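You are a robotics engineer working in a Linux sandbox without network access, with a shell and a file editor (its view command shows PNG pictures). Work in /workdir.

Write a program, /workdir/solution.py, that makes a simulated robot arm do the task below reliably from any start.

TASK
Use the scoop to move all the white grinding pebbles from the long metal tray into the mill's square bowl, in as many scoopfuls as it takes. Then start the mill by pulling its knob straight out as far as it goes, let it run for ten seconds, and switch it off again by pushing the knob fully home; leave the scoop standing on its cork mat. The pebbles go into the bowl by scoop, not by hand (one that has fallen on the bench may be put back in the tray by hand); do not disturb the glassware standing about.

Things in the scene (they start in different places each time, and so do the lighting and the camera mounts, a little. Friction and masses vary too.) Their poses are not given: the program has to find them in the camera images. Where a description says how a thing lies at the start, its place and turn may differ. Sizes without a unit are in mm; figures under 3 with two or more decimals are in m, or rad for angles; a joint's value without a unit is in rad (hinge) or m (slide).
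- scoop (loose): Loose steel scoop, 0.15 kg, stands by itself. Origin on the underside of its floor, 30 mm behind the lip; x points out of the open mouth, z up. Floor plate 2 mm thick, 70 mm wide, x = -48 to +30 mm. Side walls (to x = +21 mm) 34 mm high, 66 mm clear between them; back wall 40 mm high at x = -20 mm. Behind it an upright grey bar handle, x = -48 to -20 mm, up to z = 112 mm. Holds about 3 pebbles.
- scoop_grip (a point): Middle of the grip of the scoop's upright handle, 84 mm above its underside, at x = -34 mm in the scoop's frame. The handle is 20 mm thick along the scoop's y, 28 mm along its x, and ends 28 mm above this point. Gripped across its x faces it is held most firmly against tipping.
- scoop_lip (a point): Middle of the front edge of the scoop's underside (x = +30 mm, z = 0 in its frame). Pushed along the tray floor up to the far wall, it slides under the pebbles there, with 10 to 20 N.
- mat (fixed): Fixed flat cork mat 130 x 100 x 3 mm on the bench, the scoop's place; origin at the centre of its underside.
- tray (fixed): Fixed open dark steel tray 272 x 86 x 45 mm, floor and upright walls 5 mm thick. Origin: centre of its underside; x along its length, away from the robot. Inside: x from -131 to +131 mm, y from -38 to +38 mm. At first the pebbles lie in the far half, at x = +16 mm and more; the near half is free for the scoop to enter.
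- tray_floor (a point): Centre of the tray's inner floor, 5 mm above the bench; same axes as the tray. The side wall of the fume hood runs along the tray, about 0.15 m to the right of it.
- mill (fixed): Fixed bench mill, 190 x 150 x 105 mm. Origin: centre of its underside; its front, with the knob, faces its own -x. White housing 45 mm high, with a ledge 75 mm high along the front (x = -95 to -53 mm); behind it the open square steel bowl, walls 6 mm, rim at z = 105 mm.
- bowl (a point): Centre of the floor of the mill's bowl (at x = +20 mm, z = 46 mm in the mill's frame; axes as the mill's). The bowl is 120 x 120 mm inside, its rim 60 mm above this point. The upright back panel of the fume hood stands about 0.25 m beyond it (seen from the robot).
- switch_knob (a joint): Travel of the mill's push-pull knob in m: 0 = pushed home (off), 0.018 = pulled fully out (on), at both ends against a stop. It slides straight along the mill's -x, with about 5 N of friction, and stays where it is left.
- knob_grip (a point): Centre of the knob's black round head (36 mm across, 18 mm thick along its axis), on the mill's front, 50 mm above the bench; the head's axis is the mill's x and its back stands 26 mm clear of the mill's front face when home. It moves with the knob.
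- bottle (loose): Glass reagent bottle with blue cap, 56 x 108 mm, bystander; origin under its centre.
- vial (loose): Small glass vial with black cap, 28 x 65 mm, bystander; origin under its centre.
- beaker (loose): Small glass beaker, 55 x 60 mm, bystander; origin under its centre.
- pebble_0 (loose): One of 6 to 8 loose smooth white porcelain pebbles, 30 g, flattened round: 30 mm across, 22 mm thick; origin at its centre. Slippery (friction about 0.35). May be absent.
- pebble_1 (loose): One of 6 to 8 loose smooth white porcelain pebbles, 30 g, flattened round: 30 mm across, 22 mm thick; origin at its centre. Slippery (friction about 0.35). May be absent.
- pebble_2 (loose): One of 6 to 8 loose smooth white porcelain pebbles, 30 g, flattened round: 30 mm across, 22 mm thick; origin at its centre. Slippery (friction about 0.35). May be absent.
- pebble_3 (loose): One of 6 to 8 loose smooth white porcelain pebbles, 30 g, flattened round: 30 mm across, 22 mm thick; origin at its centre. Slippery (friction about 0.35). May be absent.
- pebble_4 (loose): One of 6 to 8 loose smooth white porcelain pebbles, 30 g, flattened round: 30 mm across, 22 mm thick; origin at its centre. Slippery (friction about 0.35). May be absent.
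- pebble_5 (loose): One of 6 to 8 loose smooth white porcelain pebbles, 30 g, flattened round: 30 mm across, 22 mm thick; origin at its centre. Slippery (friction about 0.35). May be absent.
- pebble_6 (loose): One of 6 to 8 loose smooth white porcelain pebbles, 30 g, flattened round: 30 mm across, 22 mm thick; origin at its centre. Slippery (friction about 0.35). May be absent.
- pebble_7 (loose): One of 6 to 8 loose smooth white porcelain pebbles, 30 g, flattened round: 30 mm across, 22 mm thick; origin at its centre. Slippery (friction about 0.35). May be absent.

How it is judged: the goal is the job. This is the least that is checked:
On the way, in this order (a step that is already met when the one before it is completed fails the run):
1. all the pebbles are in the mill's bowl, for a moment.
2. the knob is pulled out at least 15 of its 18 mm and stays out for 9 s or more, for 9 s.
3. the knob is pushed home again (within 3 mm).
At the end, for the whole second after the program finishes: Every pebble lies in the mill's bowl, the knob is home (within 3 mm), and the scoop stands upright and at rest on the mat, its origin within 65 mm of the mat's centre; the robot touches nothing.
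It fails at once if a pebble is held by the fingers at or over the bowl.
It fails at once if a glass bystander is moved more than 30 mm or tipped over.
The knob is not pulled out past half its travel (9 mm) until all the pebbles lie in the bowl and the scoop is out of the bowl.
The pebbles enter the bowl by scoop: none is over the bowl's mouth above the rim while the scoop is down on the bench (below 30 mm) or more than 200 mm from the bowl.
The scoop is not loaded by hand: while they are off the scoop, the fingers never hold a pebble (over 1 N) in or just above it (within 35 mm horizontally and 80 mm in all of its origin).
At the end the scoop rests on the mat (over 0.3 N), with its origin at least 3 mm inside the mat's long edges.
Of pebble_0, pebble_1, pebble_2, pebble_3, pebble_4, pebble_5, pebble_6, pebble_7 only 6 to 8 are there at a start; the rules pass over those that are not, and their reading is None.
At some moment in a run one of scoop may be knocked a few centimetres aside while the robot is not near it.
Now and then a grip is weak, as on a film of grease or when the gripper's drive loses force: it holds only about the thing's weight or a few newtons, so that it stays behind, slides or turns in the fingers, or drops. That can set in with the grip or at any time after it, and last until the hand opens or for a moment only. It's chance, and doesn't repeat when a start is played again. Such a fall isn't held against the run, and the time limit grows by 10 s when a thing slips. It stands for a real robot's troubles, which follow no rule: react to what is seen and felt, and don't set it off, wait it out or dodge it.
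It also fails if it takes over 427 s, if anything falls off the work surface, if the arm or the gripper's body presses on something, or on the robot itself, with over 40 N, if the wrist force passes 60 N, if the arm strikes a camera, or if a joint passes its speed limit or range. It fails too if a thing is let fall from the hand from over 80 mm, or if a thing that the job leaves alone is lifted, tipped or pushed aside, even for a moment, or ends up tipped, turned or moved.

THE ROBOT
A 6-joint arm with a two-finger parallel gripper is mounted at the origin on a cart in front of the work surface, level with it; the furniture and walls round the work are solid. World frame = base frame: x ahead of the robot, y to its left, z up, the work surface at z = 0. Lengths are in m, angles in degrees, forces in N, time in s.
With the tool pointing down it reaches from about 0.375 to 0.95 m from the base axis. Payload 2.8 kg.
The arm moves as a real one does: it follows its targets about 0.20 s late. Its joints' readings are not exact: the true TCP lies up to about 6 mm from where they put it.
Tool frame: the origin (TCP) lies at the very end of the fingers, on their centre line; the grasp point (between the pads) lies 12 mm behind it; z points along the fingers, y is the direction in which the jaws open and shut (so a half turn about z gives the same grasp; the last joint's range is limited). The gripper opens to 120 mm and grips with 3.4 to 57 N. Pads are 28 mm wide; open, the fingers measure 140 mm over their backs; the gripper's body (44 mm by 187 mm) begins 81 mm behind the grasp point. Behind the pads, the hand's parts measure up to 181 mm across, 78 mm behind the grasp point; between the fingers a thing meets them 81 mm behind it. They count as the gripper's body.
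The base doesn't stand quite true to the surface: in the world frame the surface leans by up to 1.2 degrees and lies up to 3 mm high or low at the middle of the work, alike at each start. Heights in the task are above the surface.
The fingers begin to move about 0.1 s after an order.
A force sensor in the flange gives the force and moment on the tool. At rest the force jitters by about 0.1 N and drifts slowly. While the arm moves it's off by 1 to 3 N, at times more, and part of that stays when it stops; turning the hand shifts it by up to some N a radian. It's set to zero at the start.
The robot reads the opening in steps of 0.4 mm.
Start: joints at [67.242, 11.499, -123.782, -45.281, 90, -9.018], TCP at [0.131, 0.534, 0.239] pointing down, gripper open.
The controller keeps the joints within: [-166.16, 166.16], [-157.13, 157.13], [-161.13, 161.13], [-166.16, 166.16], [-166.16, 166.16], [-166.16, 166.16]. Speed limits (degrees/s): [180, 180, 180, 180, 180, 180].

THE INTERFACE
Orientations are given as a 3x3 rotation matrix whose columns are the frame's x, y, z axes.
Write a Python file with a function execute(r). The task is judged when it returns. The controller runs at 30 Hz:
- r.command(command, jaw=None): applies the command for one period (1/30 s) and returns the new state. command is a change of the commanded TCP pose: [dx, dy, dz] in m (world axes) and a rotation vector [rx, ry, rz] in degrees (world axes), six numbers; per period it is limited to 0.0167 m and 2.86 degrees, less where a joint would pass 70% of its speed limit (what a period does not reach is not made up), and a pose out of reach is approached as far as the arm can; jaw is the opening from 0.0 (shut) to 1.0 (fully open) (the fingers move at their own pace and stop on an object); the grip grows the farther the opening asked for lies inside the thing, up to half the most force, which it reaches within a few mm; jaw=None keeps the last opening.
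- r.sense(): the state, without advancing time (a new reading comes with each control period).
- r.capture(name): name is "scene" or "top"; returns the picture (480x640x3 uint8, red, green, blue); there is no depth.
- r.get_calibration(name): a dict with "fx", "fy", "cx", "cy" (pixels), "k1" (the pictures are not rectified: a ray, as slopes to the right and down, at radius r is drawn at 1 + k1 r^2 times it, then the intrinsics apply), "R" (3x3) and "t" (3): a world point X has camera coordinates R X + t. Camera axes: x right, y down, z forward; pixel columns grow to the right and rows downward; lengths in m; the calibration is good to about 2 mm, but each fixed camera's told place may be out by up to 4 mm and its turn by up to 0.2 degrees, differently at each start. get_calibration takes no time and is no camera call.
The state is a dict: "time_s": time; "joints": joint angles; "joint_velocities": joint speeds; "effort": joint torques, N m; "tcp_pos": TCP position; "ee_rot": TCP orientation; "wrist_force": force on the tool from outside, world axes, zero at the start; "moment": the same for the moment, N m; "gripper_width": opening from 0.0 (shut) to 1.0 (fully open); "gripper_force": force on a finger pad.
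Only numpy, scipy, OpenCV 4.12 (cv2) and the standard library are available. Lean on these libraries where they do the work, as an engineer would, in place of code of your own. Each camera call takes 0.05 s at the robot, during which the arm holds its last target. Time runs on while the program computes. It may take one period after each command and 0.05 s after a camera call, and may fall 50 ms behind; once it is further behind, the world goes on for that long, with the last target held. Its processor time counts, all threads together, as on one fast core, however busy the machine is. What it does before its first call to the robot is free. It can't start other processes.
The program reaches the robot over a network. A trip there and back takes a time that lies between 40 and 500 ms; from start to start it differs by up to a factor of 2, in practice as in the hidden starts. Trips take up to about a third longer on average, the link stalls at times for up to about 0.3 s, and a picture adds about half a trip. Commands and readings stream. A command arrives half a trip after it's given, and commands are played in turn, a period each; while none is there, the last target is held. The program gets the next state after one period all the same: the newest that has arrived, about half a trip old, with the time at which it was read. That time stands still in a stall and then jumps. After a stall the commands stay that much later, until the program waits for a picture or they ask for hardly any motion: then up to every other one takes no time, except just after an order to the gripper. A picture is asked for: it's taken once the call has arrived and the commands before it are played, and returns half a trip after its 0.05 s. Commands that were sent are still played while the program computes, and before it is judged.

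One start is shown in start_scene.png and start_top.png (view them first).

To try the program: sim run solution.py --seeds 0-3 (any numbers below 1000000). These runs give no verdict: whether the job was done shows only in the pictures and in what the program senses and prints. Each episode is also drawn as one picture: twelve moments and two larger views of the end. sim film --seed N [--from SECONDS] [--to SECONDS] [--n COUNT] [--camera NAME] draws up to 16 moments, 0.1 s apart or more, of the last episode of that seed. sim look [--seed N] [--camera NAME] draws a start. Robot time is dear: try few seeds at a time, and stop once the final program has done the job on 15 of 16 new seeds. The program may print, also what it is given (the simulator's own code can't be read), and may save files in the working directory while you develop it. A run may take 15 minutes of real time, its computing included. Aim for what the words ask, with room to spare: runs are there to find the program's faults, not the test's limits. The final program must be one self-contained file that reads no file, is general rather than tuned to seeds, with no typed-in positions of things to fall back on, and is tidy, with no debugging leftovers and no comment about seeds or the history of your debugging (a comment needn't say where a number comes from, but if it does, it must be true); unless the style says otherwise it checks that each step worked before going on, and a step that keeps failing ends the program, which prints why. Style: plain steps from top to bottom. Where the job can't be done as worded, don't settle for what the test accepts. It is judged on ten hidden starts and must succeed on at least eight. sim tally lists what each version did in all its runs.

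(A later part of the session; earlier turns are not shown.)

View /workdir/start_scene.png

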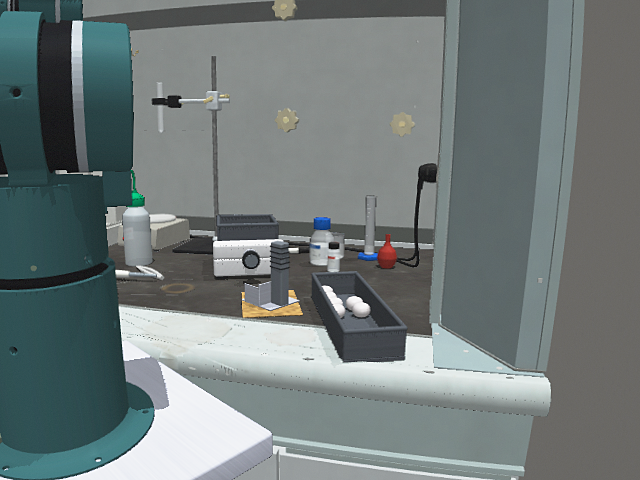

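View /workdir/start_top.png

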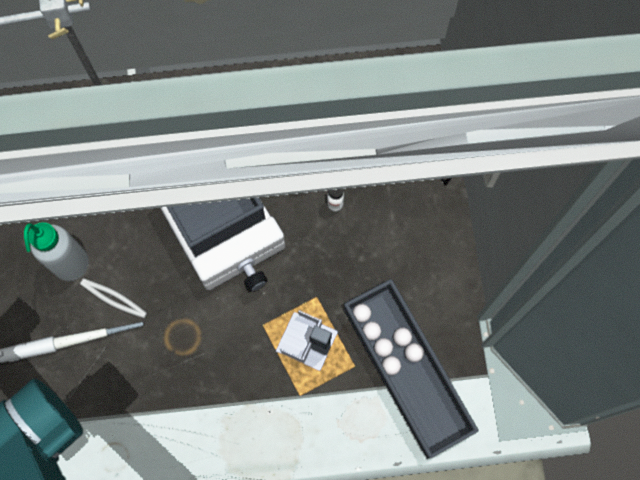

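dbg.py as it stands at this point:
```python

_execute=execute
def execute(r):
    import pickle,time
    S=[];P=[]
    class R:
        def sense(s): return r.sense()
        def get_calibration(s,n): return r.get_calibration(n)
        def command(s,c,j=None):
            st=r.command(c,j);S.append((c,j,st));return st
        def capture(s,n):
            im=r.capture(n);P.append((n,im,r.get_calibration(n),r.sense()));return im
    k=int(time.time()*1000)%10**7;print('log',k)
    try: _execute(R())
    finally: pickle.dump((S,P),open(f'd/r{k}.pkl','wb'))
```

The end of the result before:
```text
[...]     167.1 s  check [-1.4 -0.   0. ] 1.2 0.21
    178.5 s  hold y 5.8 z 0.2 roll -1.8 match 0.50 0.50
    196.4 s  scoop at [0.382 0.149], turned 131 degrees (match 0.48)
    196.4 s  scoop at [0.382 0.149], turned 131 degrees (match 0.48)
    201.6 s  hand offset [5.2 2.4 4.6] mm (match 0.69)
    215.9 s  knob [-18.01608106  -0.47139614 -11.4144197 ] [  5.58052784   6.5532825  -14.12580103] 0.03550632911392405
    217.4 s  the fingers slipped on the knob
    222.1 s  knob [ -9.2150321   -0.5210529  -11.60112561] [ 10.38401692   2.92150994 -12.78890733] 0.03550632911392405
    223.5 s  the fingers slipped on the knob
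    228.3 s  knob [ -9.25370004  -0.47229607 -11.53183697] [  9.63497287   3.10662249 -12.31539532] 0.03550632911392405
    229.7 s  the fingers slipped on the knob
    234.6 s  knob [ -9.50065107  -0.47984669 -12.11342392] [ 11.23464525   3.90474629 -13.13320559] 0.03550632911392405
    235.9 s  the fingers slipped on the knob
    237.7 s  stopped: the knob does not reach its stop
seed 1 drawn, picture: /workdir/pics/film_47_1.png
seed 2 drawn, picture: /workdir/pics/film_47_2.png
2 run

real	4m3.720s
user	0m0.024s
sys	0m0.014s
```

```bash
cd /workdir; sed -i 's/k=int(time.time()\*1000)%10\*\*7/import os;k=os.urandom(3).hex()/' dbg.py; sim film --seed 2 --from 116 --to 132 --n 12; cat > sh2.py <<'E'
import sys,pickle,numpy as np
np.set_printoptions(precision=1,suppress=True,linewidth=170)
S,P=pickle.load(open(f'd/r{sys.argv[1]}.pkl','rb'))
t0,t1,n=float(sys.argv[2]),float(sys.argv[3]),int(sys.argv[4])
cum=np.cumsum([c for c,j,s in S],0)
for i in range(0,len(S),n):
    s=S[i][2]
    if t0<=s['time_s']<=t1: print(round(s['time_s'],2),cum[i,:3]*1000+[130.6,534.3,238.5],s['tcp_pos']*1000,s['wrist_force'],(s['moment']*100).round(),round(s['gripper_width']*120,1),round(s['gripper_force'],1))
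E
python3 sh2.py 7726929 225 248 8
```

View /workdir/pics/film_47_2.png

```text
picture: /workdir/pics/part_0_2.png
225.26 [407.3 234.9  33.4] [407.2 234.8  33.4] [-0.2 -0.6  0.1] [ 1. -1. -0.] 57.9 0.0
225.52 [407.3 234.9  33.4] [407.2 234.8  33.4] [-0.3 -0.5  0.2] [ 1. -0. -1.] 38.1 0.0
225.8 [407.3 234.9  33.4] [407.6 234.5  33.4] [ 2.5 -2.1 -2.3] [-17. -52.  10.] 35.5 28.5
226.06 [407.3 234.9  33.4] [407.6 234.5  33.4] [ 2.9 -2.6 -2.3] [-36. -57.  10.] 35.5 28.5
226.31 [407.3 234.9  33.4] [407.6 234.5  33.4] [ 2.9 -3.3 -2.1] [-47. -60.  13.] 35.5 28.5
226.58 [407.3 234.9  33.4] [407.6 234.5  33.4] [ 3.  -3.5 -2.4] [-48. -59.  12.] 35.5 28.5
226.84 [406.5 234.1  33.4] [407.6 234.5  33.4] [ 3.1 -3.3 -2.1] [-49. -59.  13.] 35.5 28.5
227.12 [405.2 232.7  33.4] [407.6 234.5  33.4] [ 3.  -3.1 -2.3] [-49. -60.  12.] 35.5 28.5
227.38 [403.9 231.3  33.4] [407.6 234.5  33.4] [ 3.3 -3.9 -2.4] [-63. -63.  13.] 35.5 28.5
227.64 [402.7 230.   33.4] [407.5 234.5  33.5] [ 12.6  -0.2 -14.5] [   9. -263.   15.] 35.5 28.5
227.93 [403.9 231.1  33.4] [407.4 234.5  33.7] [ 24.3   3.8 -30.1] [  98. -479.   15.] 35.5 28.5
228.19 [407.4 234.2  33.5] [407.3 234.5  33.8] [ 29.5   6.8 -38.1] [ 166. -583.   20.] 35.5 28.5
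228.46 [407.6 234.5  33.5] [407.3 234.5  33.8] [ 28.9   6.7 -37.1] [ 160. -570.   18.] 35.5 28.5
228.72 [407.6 234.5  33.5] [407.4 234.5  33.6] [ 13.9   0.9 -19.1] [  37. -271.   16.] 35.5 28.5
228.97 [407.6 234.5  33.5] [406.6 235.3  34. ] [-0.7 -0.9  0.8] [-2. -0. -3.] 57.6 0.0
229.26 [407.6 234.5  33.5] [407.5 234.6  33.9] [-0.2 -1.   0.1] [ 0.  1. -1.] 57.9 0.0
229.53 [407.6 234.5  33.5] [407.8 234.5  33.9] [-0.2 -0.3  0.1] [ 2.  2. -1.] 57.9 0.0
229.76 [407.6 234.5  33.5] [407.8 234.4  33.9] [ 0.3 -0.4  0.2] [ 0.  1. -0.] 57.9 0.0
230.07 [407.5 234.6  33.5] [407.6 234.7  33.9] [-0.4 -0.4  0.8] [ 1.  0. -1.] 57.9 0.0
230.31 [407.3 234.9  33.4] [407.4 234.7  33.5] [-0.  -0.6  0.6] [ 1.  0. -1.] 57.9 0.0
230.58 [407.3 234.9  33.4] [406.9 234.6  33. ] [-0.5  0.3  0.3] [ 0.  0. -1.] 57.9 0.0
230.84 [407.3 234.9  33.4] [407.2 234.8  33. ] [-0.7  0.2 -0.3] [ 2. -0.  0.] 57.9 0.0
231.11 [407.3 234.9  33.4] [407.3 234.8  33. ] [-1.1 -0.1  0.2] [ 1. -0. -1.] 57.9 0.0
231.38 [407.3 234.9  33.4] [407.2 234.8  33. ] [-0.4 -0.2  0.7] [ 1. -2. -1.] 57.9 0.0
231.67 [407.3 234.9  33.4] [407.  234.7  32.8] [-0.4 -0.4  0. ] [ 1. -1. -1.] 57.6 0.0
231.93 [407.3 234.9  33.4] [407.4 234.3  32.8] [ 2.2 -2.2 -1.6] [-14. -35.  12.] 35.5 28.5
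232.2 [407.3 234.9  33.4] [407.4 234.3  32.9] [ 3.1 -2.2 -2.3] [-20. -58.  14.] 35.5 28.5
232.47 [407.3 234.9  33.4] [407.4 234.3  32.8] [ 3.5 -3.4 -2.8] [-40. -64.  15.] 35.5 28.5
232.72 [407.3 234.9  33.4] [407.4 234.3  32.8] [ 3.5 -3.3 -2.7] [-41. -64.  15.] 35.5 28.5
232.97 [406.9 234.6  33.4] [407.4 234.3  32.9] [ 3.5 -3.2 -2.5] [-41. -64.  15.] 35.5 28.5
233.26 [405.7 233.2  33.4] [407.4 234.4  32.9] [ 3.7 -3.2 -2.5] [-40. -64.  14.] 35.5 28.5
233.53 [404.4 231.9  33.4] [407.4 234.3  32.9] [ 3.5 -3.6 -2.4] [-53. -68.  15.] 35.5 28.5
233.78 [403.1 230.5  33.4] [407.3 234.3  32.9] [ 12.6  -0.3 -10.9] [  14. -256.   19.] 35.5 28.5
234.06 [403.3 230.5  33.3] [407.2 234.3  33.1] [ 22.8   3.3 -26.7] [ 102. -470.   19.] 35.5 28.5
234.32 [406.7 233.6  33. ] [407.2 234.3  33.2] [ 31.5   7.1 -38.6] [ 172. -635.   20.] 35.5 28.5
234.59 [407.4 234.3  33. ] [407.2 234.3  33.3] [ 31.7   7.5 -39.2] [ 179. -638.   20.] 35.5 28.5
234.86 [407.4 234.3  33. ] [407.2 234.3  33.1] [ 18.6   3.  -23.8] [  73. -386.   18.] 35.5 28.5
235.12 [407.4 234.3  33. ] [405.6 235.5  33.3] [-0.4  0.1  0.6] [10.  3.  0.] 56.8 0.0
235.39 [407.4 234.3  33. ] [406.4 235.   33.2] [-0.7 -0.   0.1] [ 5.  0. -1.] 57.9 0.0
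235.66 [407.4 234.3  33. ] [407.  234.5  33.1] [ 0.1 -0.5 -0. ] [ 1.  0. -1.] 57.9 0.0
235.93 [407.4 234.3  33. ] [407.3 234.5  33.2] [-0.6 -0.8  0.1] [ 2.  1. -1.] 57.9 0.0
236.19 [407.4 234.4  33. ] [407.4 234.4  33.2] [-0.3 -0.2 -0. ] [ 2. -0. -0.] 57.9 0.0
236.46 [407.3 234.9  33.3] [407.3 234.4  33.2] [-0.4 -0.1  0. ] [ 2. -0. -1.] 57.9 0.0
236.71 [407.3 234.9  33.4] [407.4 234.5  33.2] [-0.4 -0.2  0.5] [ 2. -1. -0.] 57.9 0.0
236.99 [407.3 234.9  33.4] [407.1 234.3  32.9] [-0.2 -0.1  0.4] [ 2.  0. -0.] 57.9 0.0
237.26 [407.3 234.9  33.4] [407.1 234.3  32.9] [-0.1 -0.2  0.3] [-0. -0. -1.] 57.9 0.0
237.53 [407.3 234.9  33.4] [406.9 234.7  32.9] [0.3 0.3 0.4] [0. 0. 0.] 57.9 0.0
```

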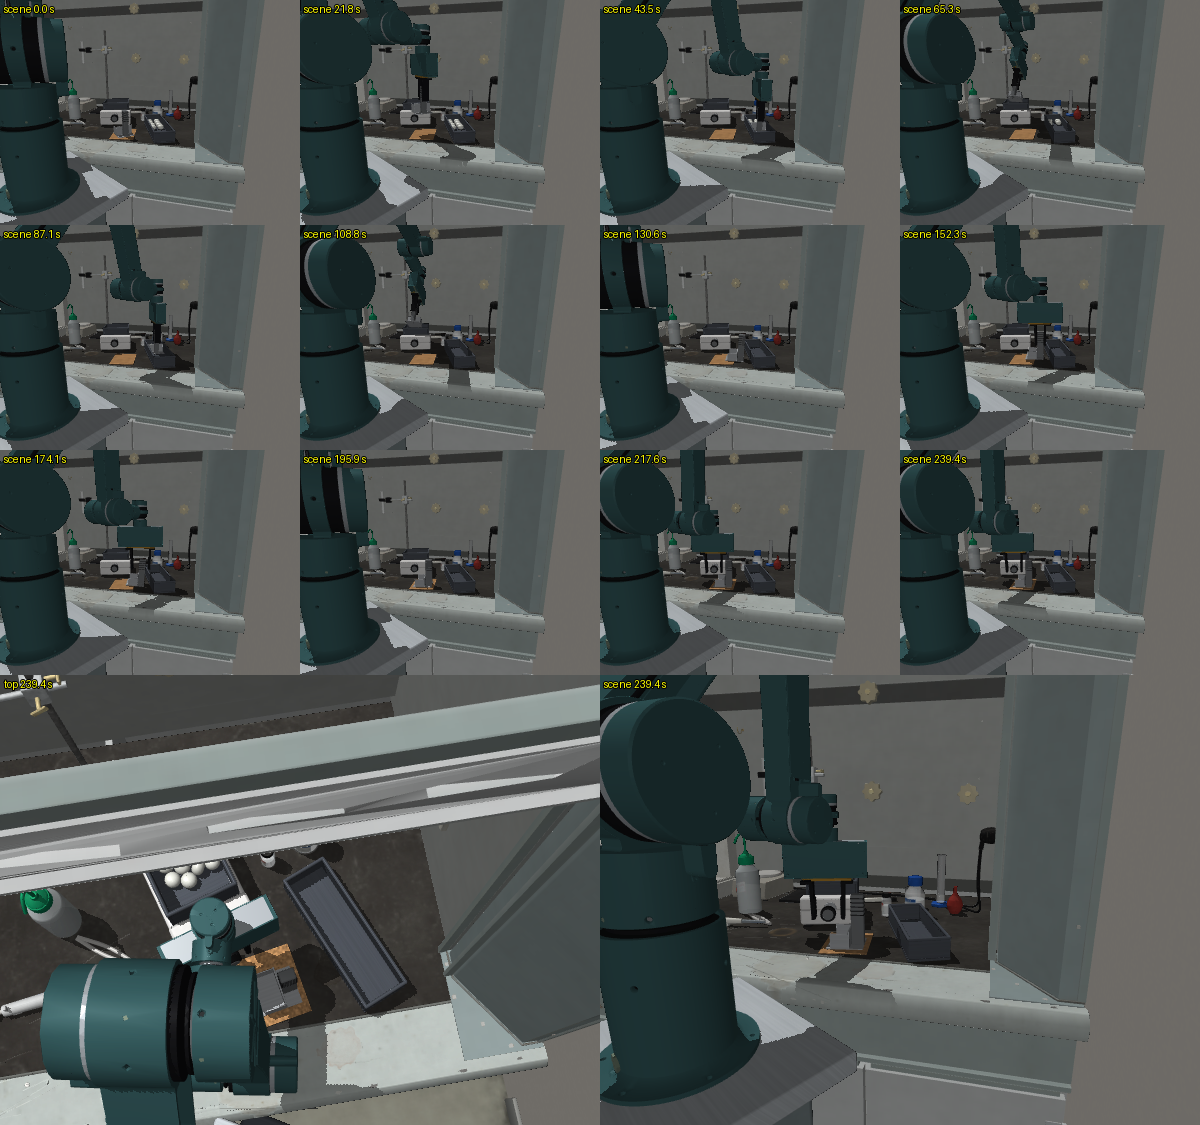

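```bash
cd /workdir; python3 sh2.py 7726929 211 217.5 8;  python3 sh2.py 7726929 33 50 10
```

View /workdir/pics/part_0_2.png

```text
211.12 [413.4 241.6  33.4] [413.7 241.   33.4] [ 2.7 -3.2  0.1] [-61. -40.  14.] 35.5 28.5
211.39 [413.4 241.6  33.4] [413.7 241.   33.4] [ 2.6 -3.9 -0.1] [-74. -43.  13.] 35.5 28.5
211.66 [413.4 241.6  33.4] [413.7 241.   33.4] [ 2.7 -4.1 -0.2] [-74. -42.  13.] 35.5 28.5
211.93 [412.4 240.5  33.4] [413.7 241.   33.4] [ 2.8 -3.9 -0.2] [-73. -42.  14.] 35.5 28.5
212.18 [411.1 239.2  33.4] [413.7 241.   33.4] [ 3.  -4.  -0.2] [-74. -42.  13.] 35.5 28.5
212.46 [409.9 237.8  33.4] [413.7 241.1  33.4] [ 0.4 -2.9 -5.1] [-60.  -8.  17.] 35.5 28.5
212.72 [408.6 236.4  33.4] [412.9 240.3  33.5] [  6.4   0.7 -11.6] [  10. -134.   15.] 35.5 28.5
213.0 [407.3 235.   33.4] [411.6 238.9  33.6] [  6.5   0.7 -10.9] [  11. -134.   14.] 35.5 28.5
213.25 [406.1 233.7  33.4] [410.5 237.6  33.6] [  6.    0.3 -11.3] [  12. -131.   13.] 35.5 28.5
213.51 [404.8 232.3  33.4] [409.2 236.3  33.6] [  6.1   1.2 -11.4] [  14. -129.   14.] 35.5 28.5
213.79 [403.5 230.9  33.4] [408.  235.   33.6] [  6.5   1.1 -12.4] [  16. -127.   13.] 35.5 28.5
214.04 [402.3 229.5  33.4] [406.8 233.7  33.6] [  6.    1.1 -11.8] [  17. -126.   15.] 35.5 28.5
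214.32 [401.  228.2  33.4] [405.5 232.4  33.7] [  6.4   1.4 -10.7] [  17. -125.   13.] 35.5 28.5
214.59 [399.7 226.8  33.4] [404.3 231.   33.7] [  5.8   1.  -10.3] [  19. -124.   13.] 35.5 28.5
214.84 [398.5 225.4  33.4] [403.1 229.8  33.7] [  6.4   0.4 -11.5] [  17. -123.   13.] 35.5 28.5
215.12 [397.2 224.1  33.4] [401.8 228.4  33.8] [  5.5   0.6 -10.8] [  20. -121.   12.] 35.5 28.5
215.39 [396.7 223.5  33.4] [401.4 228.   33.9] [ 11.9   5.2 -18.4] [  92. -242.   12.] 35.5 28.5
215.67 [399.8 226.4  33.6] [401.4 228.   33.9] [ 19.2  10.5 -28.2] [ 186. -386.   10.] 35.5 28.5
215.93 [401.5 228.   33.8] [401.4 228.   33.9] [ 20.   10.9 -29. ] [ 194. -400.   10.] 35.5 28.5
216.19 [401.5 228.   33.8] [401.4 228.1  33.9] [ 15.2   7.3 -24.8] [ 126. -300.   10.] 35.5 28.5
216.46 [401.5 228.   33.8] [401.5 227.6  34.5] [ 0.1 -1.8  0.7] [-7.  2. -1.] 54.2 0.0
216.7 [401.5 228.   33.8] [401.6 227.4  33.7] [ 0.2 -0.3  0. ] [-1. -2. -0.] 57.9 0.0
216.98 [401.5 228.   33.8] [401.3 227.7  33.4] [-0.1 -0.3  0.1] [ 1. -0.  0.] 57.9 0.0
217.26 [401.5 228.   33.8] [401.2 227.9  33.3] [ 0.2 -0.6  0.1] [ 2.  1. -1.] 57.9 0.0
33.12 [481.9   7.2  64. ] [481.1   7.3  63.8] [-2.8 -0.8 -0.7] [ 1. -4. -3.] 28.0 28.5
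33.46 [481.9   7.2  62.7] [481.6   7.2  64. ] [-2.2 -0.4 -0.7] [-0. -6. -2.] 28.0 28.5
33.77 [481.9   7.2  61.4] [481.8   7.2  63.3] [-1.9 -0.5 -0.2] [ 1. -3. -2.] 28.0 28.5
34.12 [481.9   7.2  60. ] [481.7   7.2  61.9] [-1.4 -0.6 -1. ] [ 1. -4. -1.] 28.0 28.5
34.47 [481.9   7.2  58.7] [482.1   7.2  60.8] [-1.3 -0.4 -1.4] [ 2. -3. -0.] 28.0 28.5
34.79 [481.9   7.2  57.4] [482.    7.2  59.4] [-2.4 -0.7 -1.1] [ 0. -5. -3.] 28.0 28.5
35.12 [481.9   7.2  56.4] [482.5   7.6  58.9] [-6.4  0.6  6.4] [44. 52. -0.] 28.0 28.4
35.47 [482.3   7.3  58.4] [482.9   8.2  58.2] [-9.9  1.4 13.2] [ 86. 109.   3.] 28.0 28.5
35.8 [482.5   7.3  59.1] [483.    8.3  58.1] [-10.3   1.8  14.3] [ 91. 124.   2.] 28.0 28.6
36.14 [483.4   8.6  59.1] [483.    8.3  58.1] [-9.4  1.4 13.5] [ 84. 105.   1.] 28.0 28.5
36.44 [485.8  11.8  59.1] [483.    8.4  58.1] [-9.6  1.3 13.5] [ 84. 106.   0.] 28.0 28.5
36.78 [488.3  15.   59.1] [484.    9.3  57.9] [-14.3   3.8  15.5] [140. 220.   8.] 28.0 28.6
37.13 [490.7  18.2  59.1] [486.4  12.3  58. ] [-12.6   4.3  12.3] [129. 199.   5.] 28.0 28.6
37.46 [493.1  21.3  59.1] [488.7  15.2  58.1] [-12.3   3.4   9.1] [110. 184.   4.] 28.0 28.5
37.8 [495.5  24.5  59.1] [490.9  18.1  58.2] [-10.3   2.6   6.3] [ 95. 166.   3.] 28.0 28.5
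38.13 [497.9  27.7  59.1] [492.2  19.7  58.3] [-9.8  2.3  3.5] [ 86. 154.   4.] 28.0 28.5
38.46 [499.3  29.4  59.1] [494.3  22.3  58.4] [-8.9  1.7  1.2] [ 68. 147.   4.] 28.0 28.5
38.8 [494.5  22.5  58.5] [496.7  25.4  58.5] [-7.8  3.2 -0.6] [ 65. 131.   2.] 28.0 28.5
39.12 [493.6  21.2  58.4] [497.8  26.9  58.5] [-7.4  2.7 -1. ] [ 59. 121.   1.] 28.0 28.5
39.46 [494.3  22.1  58.4] [496.1  24.4  58.2] [-6.1  4.1 -0.7] [119.  96.  10.] 28.0 28.5
39.8 [495.7  24.   58.4] [495.6  23.8  58.1] [-6.6  4.4 -0.5] [123.  96.  10.] 28.0 28.5
40.13 [497.1  25.9  58.5] [495.6  23.8  58.1] [-6.5  4.5 -0.6] [123.  96.   9.] 28.0 28.5
40.47 [498.5  27.7  58.5] [495.6  23.9  58.1] [-6.8  3.8 -0.4] [105.  99.   8.] 28.0 28.5
40.78 [499.9  29.6  58.5] [496.5  25.1  58.1] [-9.9  3.4  2.8] [ 88. 168.   4.] 28.0 28.5
41.13 [501.3  31.5  58.6] [498.   27.   58.1] [-10.3   2.6   3.1] [ 83. 169.   5.] 28.0 28.5
41.46 [502.7  33.4  58.6] [499.4  28.8  58.1] [-9.7  2.6  1.7] [ 82. 159.   4.] 28.0 28.5
41.8 [504.1  35.2  58.6] [500.9  30.7  58.1] [-9.7  2.4  1.1] [ 79. 150.   4.] 28.0 28.5
42.14 [505.5  37.1  58.7] [502.3  32.6  58.1] [-9.7  2.3  1.6] [ 75. 146.   3.] 28.0 28.5
42.46 [506.9  39.   58.7] [503.7  34.4  58.1] [-8.   2.3  1.6] [ 73. 140.   4.] 28.0 28.5
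42.81 [508.3  40.9  58.7] [505.2  36.3  58.1] [-8.7  2.2  0.6] [ 71. 132.   3.] 28.0 28.5
43.12 [509.7  42.7  58.7] [506.5  37.9  58.1] [-8.4  2.3  0.1] [ 68. 126.   1.] 28.0 28.5
43.47 [511.2  44.6  58.8] [508.   39.9  58.1] [-7.2  2.7  0.6] [ 64. 122.   2.] 28.0 28.5
43.78 [512.6  46.5  58.8] [509.4  41.6  58.1] [-6.8  2.3  0.1] [ 62. 118.   2.] 28.0 28.5
44.12 [514.   48.4  58.8] [510.8  43.4  58.1] [-7.   1.5 -1.4] [ 60. 111.   3.] 28.0 28.5
44.48 [515.4  50.2  58.9] [511.9  44.8  58.1] [-7.4  1.6 -1. ] [ 59. 110.   2.] 28.0 28.5
44.8 [516.8  52.1  58.9] [513.1  46.3  58.1] [-8.2  1.8  0.3] [ 42. 130.   2.] 28.0 28.5
45.14 [518.2  54.   58.9] [514.5  48.2  58.1] [-7.4  1.7 -0.9] [ 43. 114.   1.] 28.0 28.5
45.47 [519.6  55.8  59. ] [516.   50.1  58.1] [-7.1  1.6 -1.9] [ 45. 104.   3.] 28.0 28.5
45.8 [521.   57.7  59. ] [517.9  52.6  58.3] [-5.8  1.1 -3. ] [24. 76.  1.] 28.0 28.5
46.13 [522.4  59.6  59. ] [520.3  55.8  59.2] [-3.8 -0.1 -2.7] [ 9. 39.  0.] 28.0 28.5
46.46 [523.8  61.5  59. ] [521.7  57.7  59.5] [-2.5 -0.7 -2.4] [-4. 20.  0.] 28.0 28.5
46.78 [525.2  63.3  59.1] [522.6  59.2  59.1] [-3.2 -1.4 -2.5] [-30.  19.  -2.] 28.0 28.5
47.12 [526.6  65.2  59.1] [523.1  60.   58.6] [-5.5 -4.5 -2.2] [-98.  84.   4.] 28.0 28.5
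47.47 [528.1  67.1  59.1] [526.   64.   59.4] [-3.2 -0.6 -2. ] [-18.  34.   3.] 28.0 28.5
47.8 [528.9  68.2  59.2] [526.2  64.8  58.7] [-5.5 -3.6 -1.7] [-85.  84.   4.] 28.0 28.5
48.13 [528.9  68.2  59.2] [529.3  68.1  59.7] [-2.  -1.4 -3.3] [-27.   9.   1.] 28.0 28.5
48.48 [528.9  68.2  59.2] [529.1  68.7  59.4] [-2.1 -1.5 -3. ] [-25.  17.   3.] 28.0 28.5
48.8 [528.6  67.8  59.2] [528.9  68.5  59. ] [-1.9 -0.7 -3.1] [-11.   5.  -0.] 28.0 28.5
49.13 [527.5  66.4  59.2] [529.   68.4  59. ] [-2.1  0.1 -2.6] [-6.  1. -1.] 28.0 28.5
49.47 [527.3  66.1  59.2] [529.   68.3  59. ] [-1.8 -0.2 -3.3] [-5.  1. -1.] 28.0 28.5
49.81 [524.8  62.9  60.4] [527.   67.5  58.2] [-1.8  0.4 -1.8] [  2. -10.  -2.] 28.0 28.5
```

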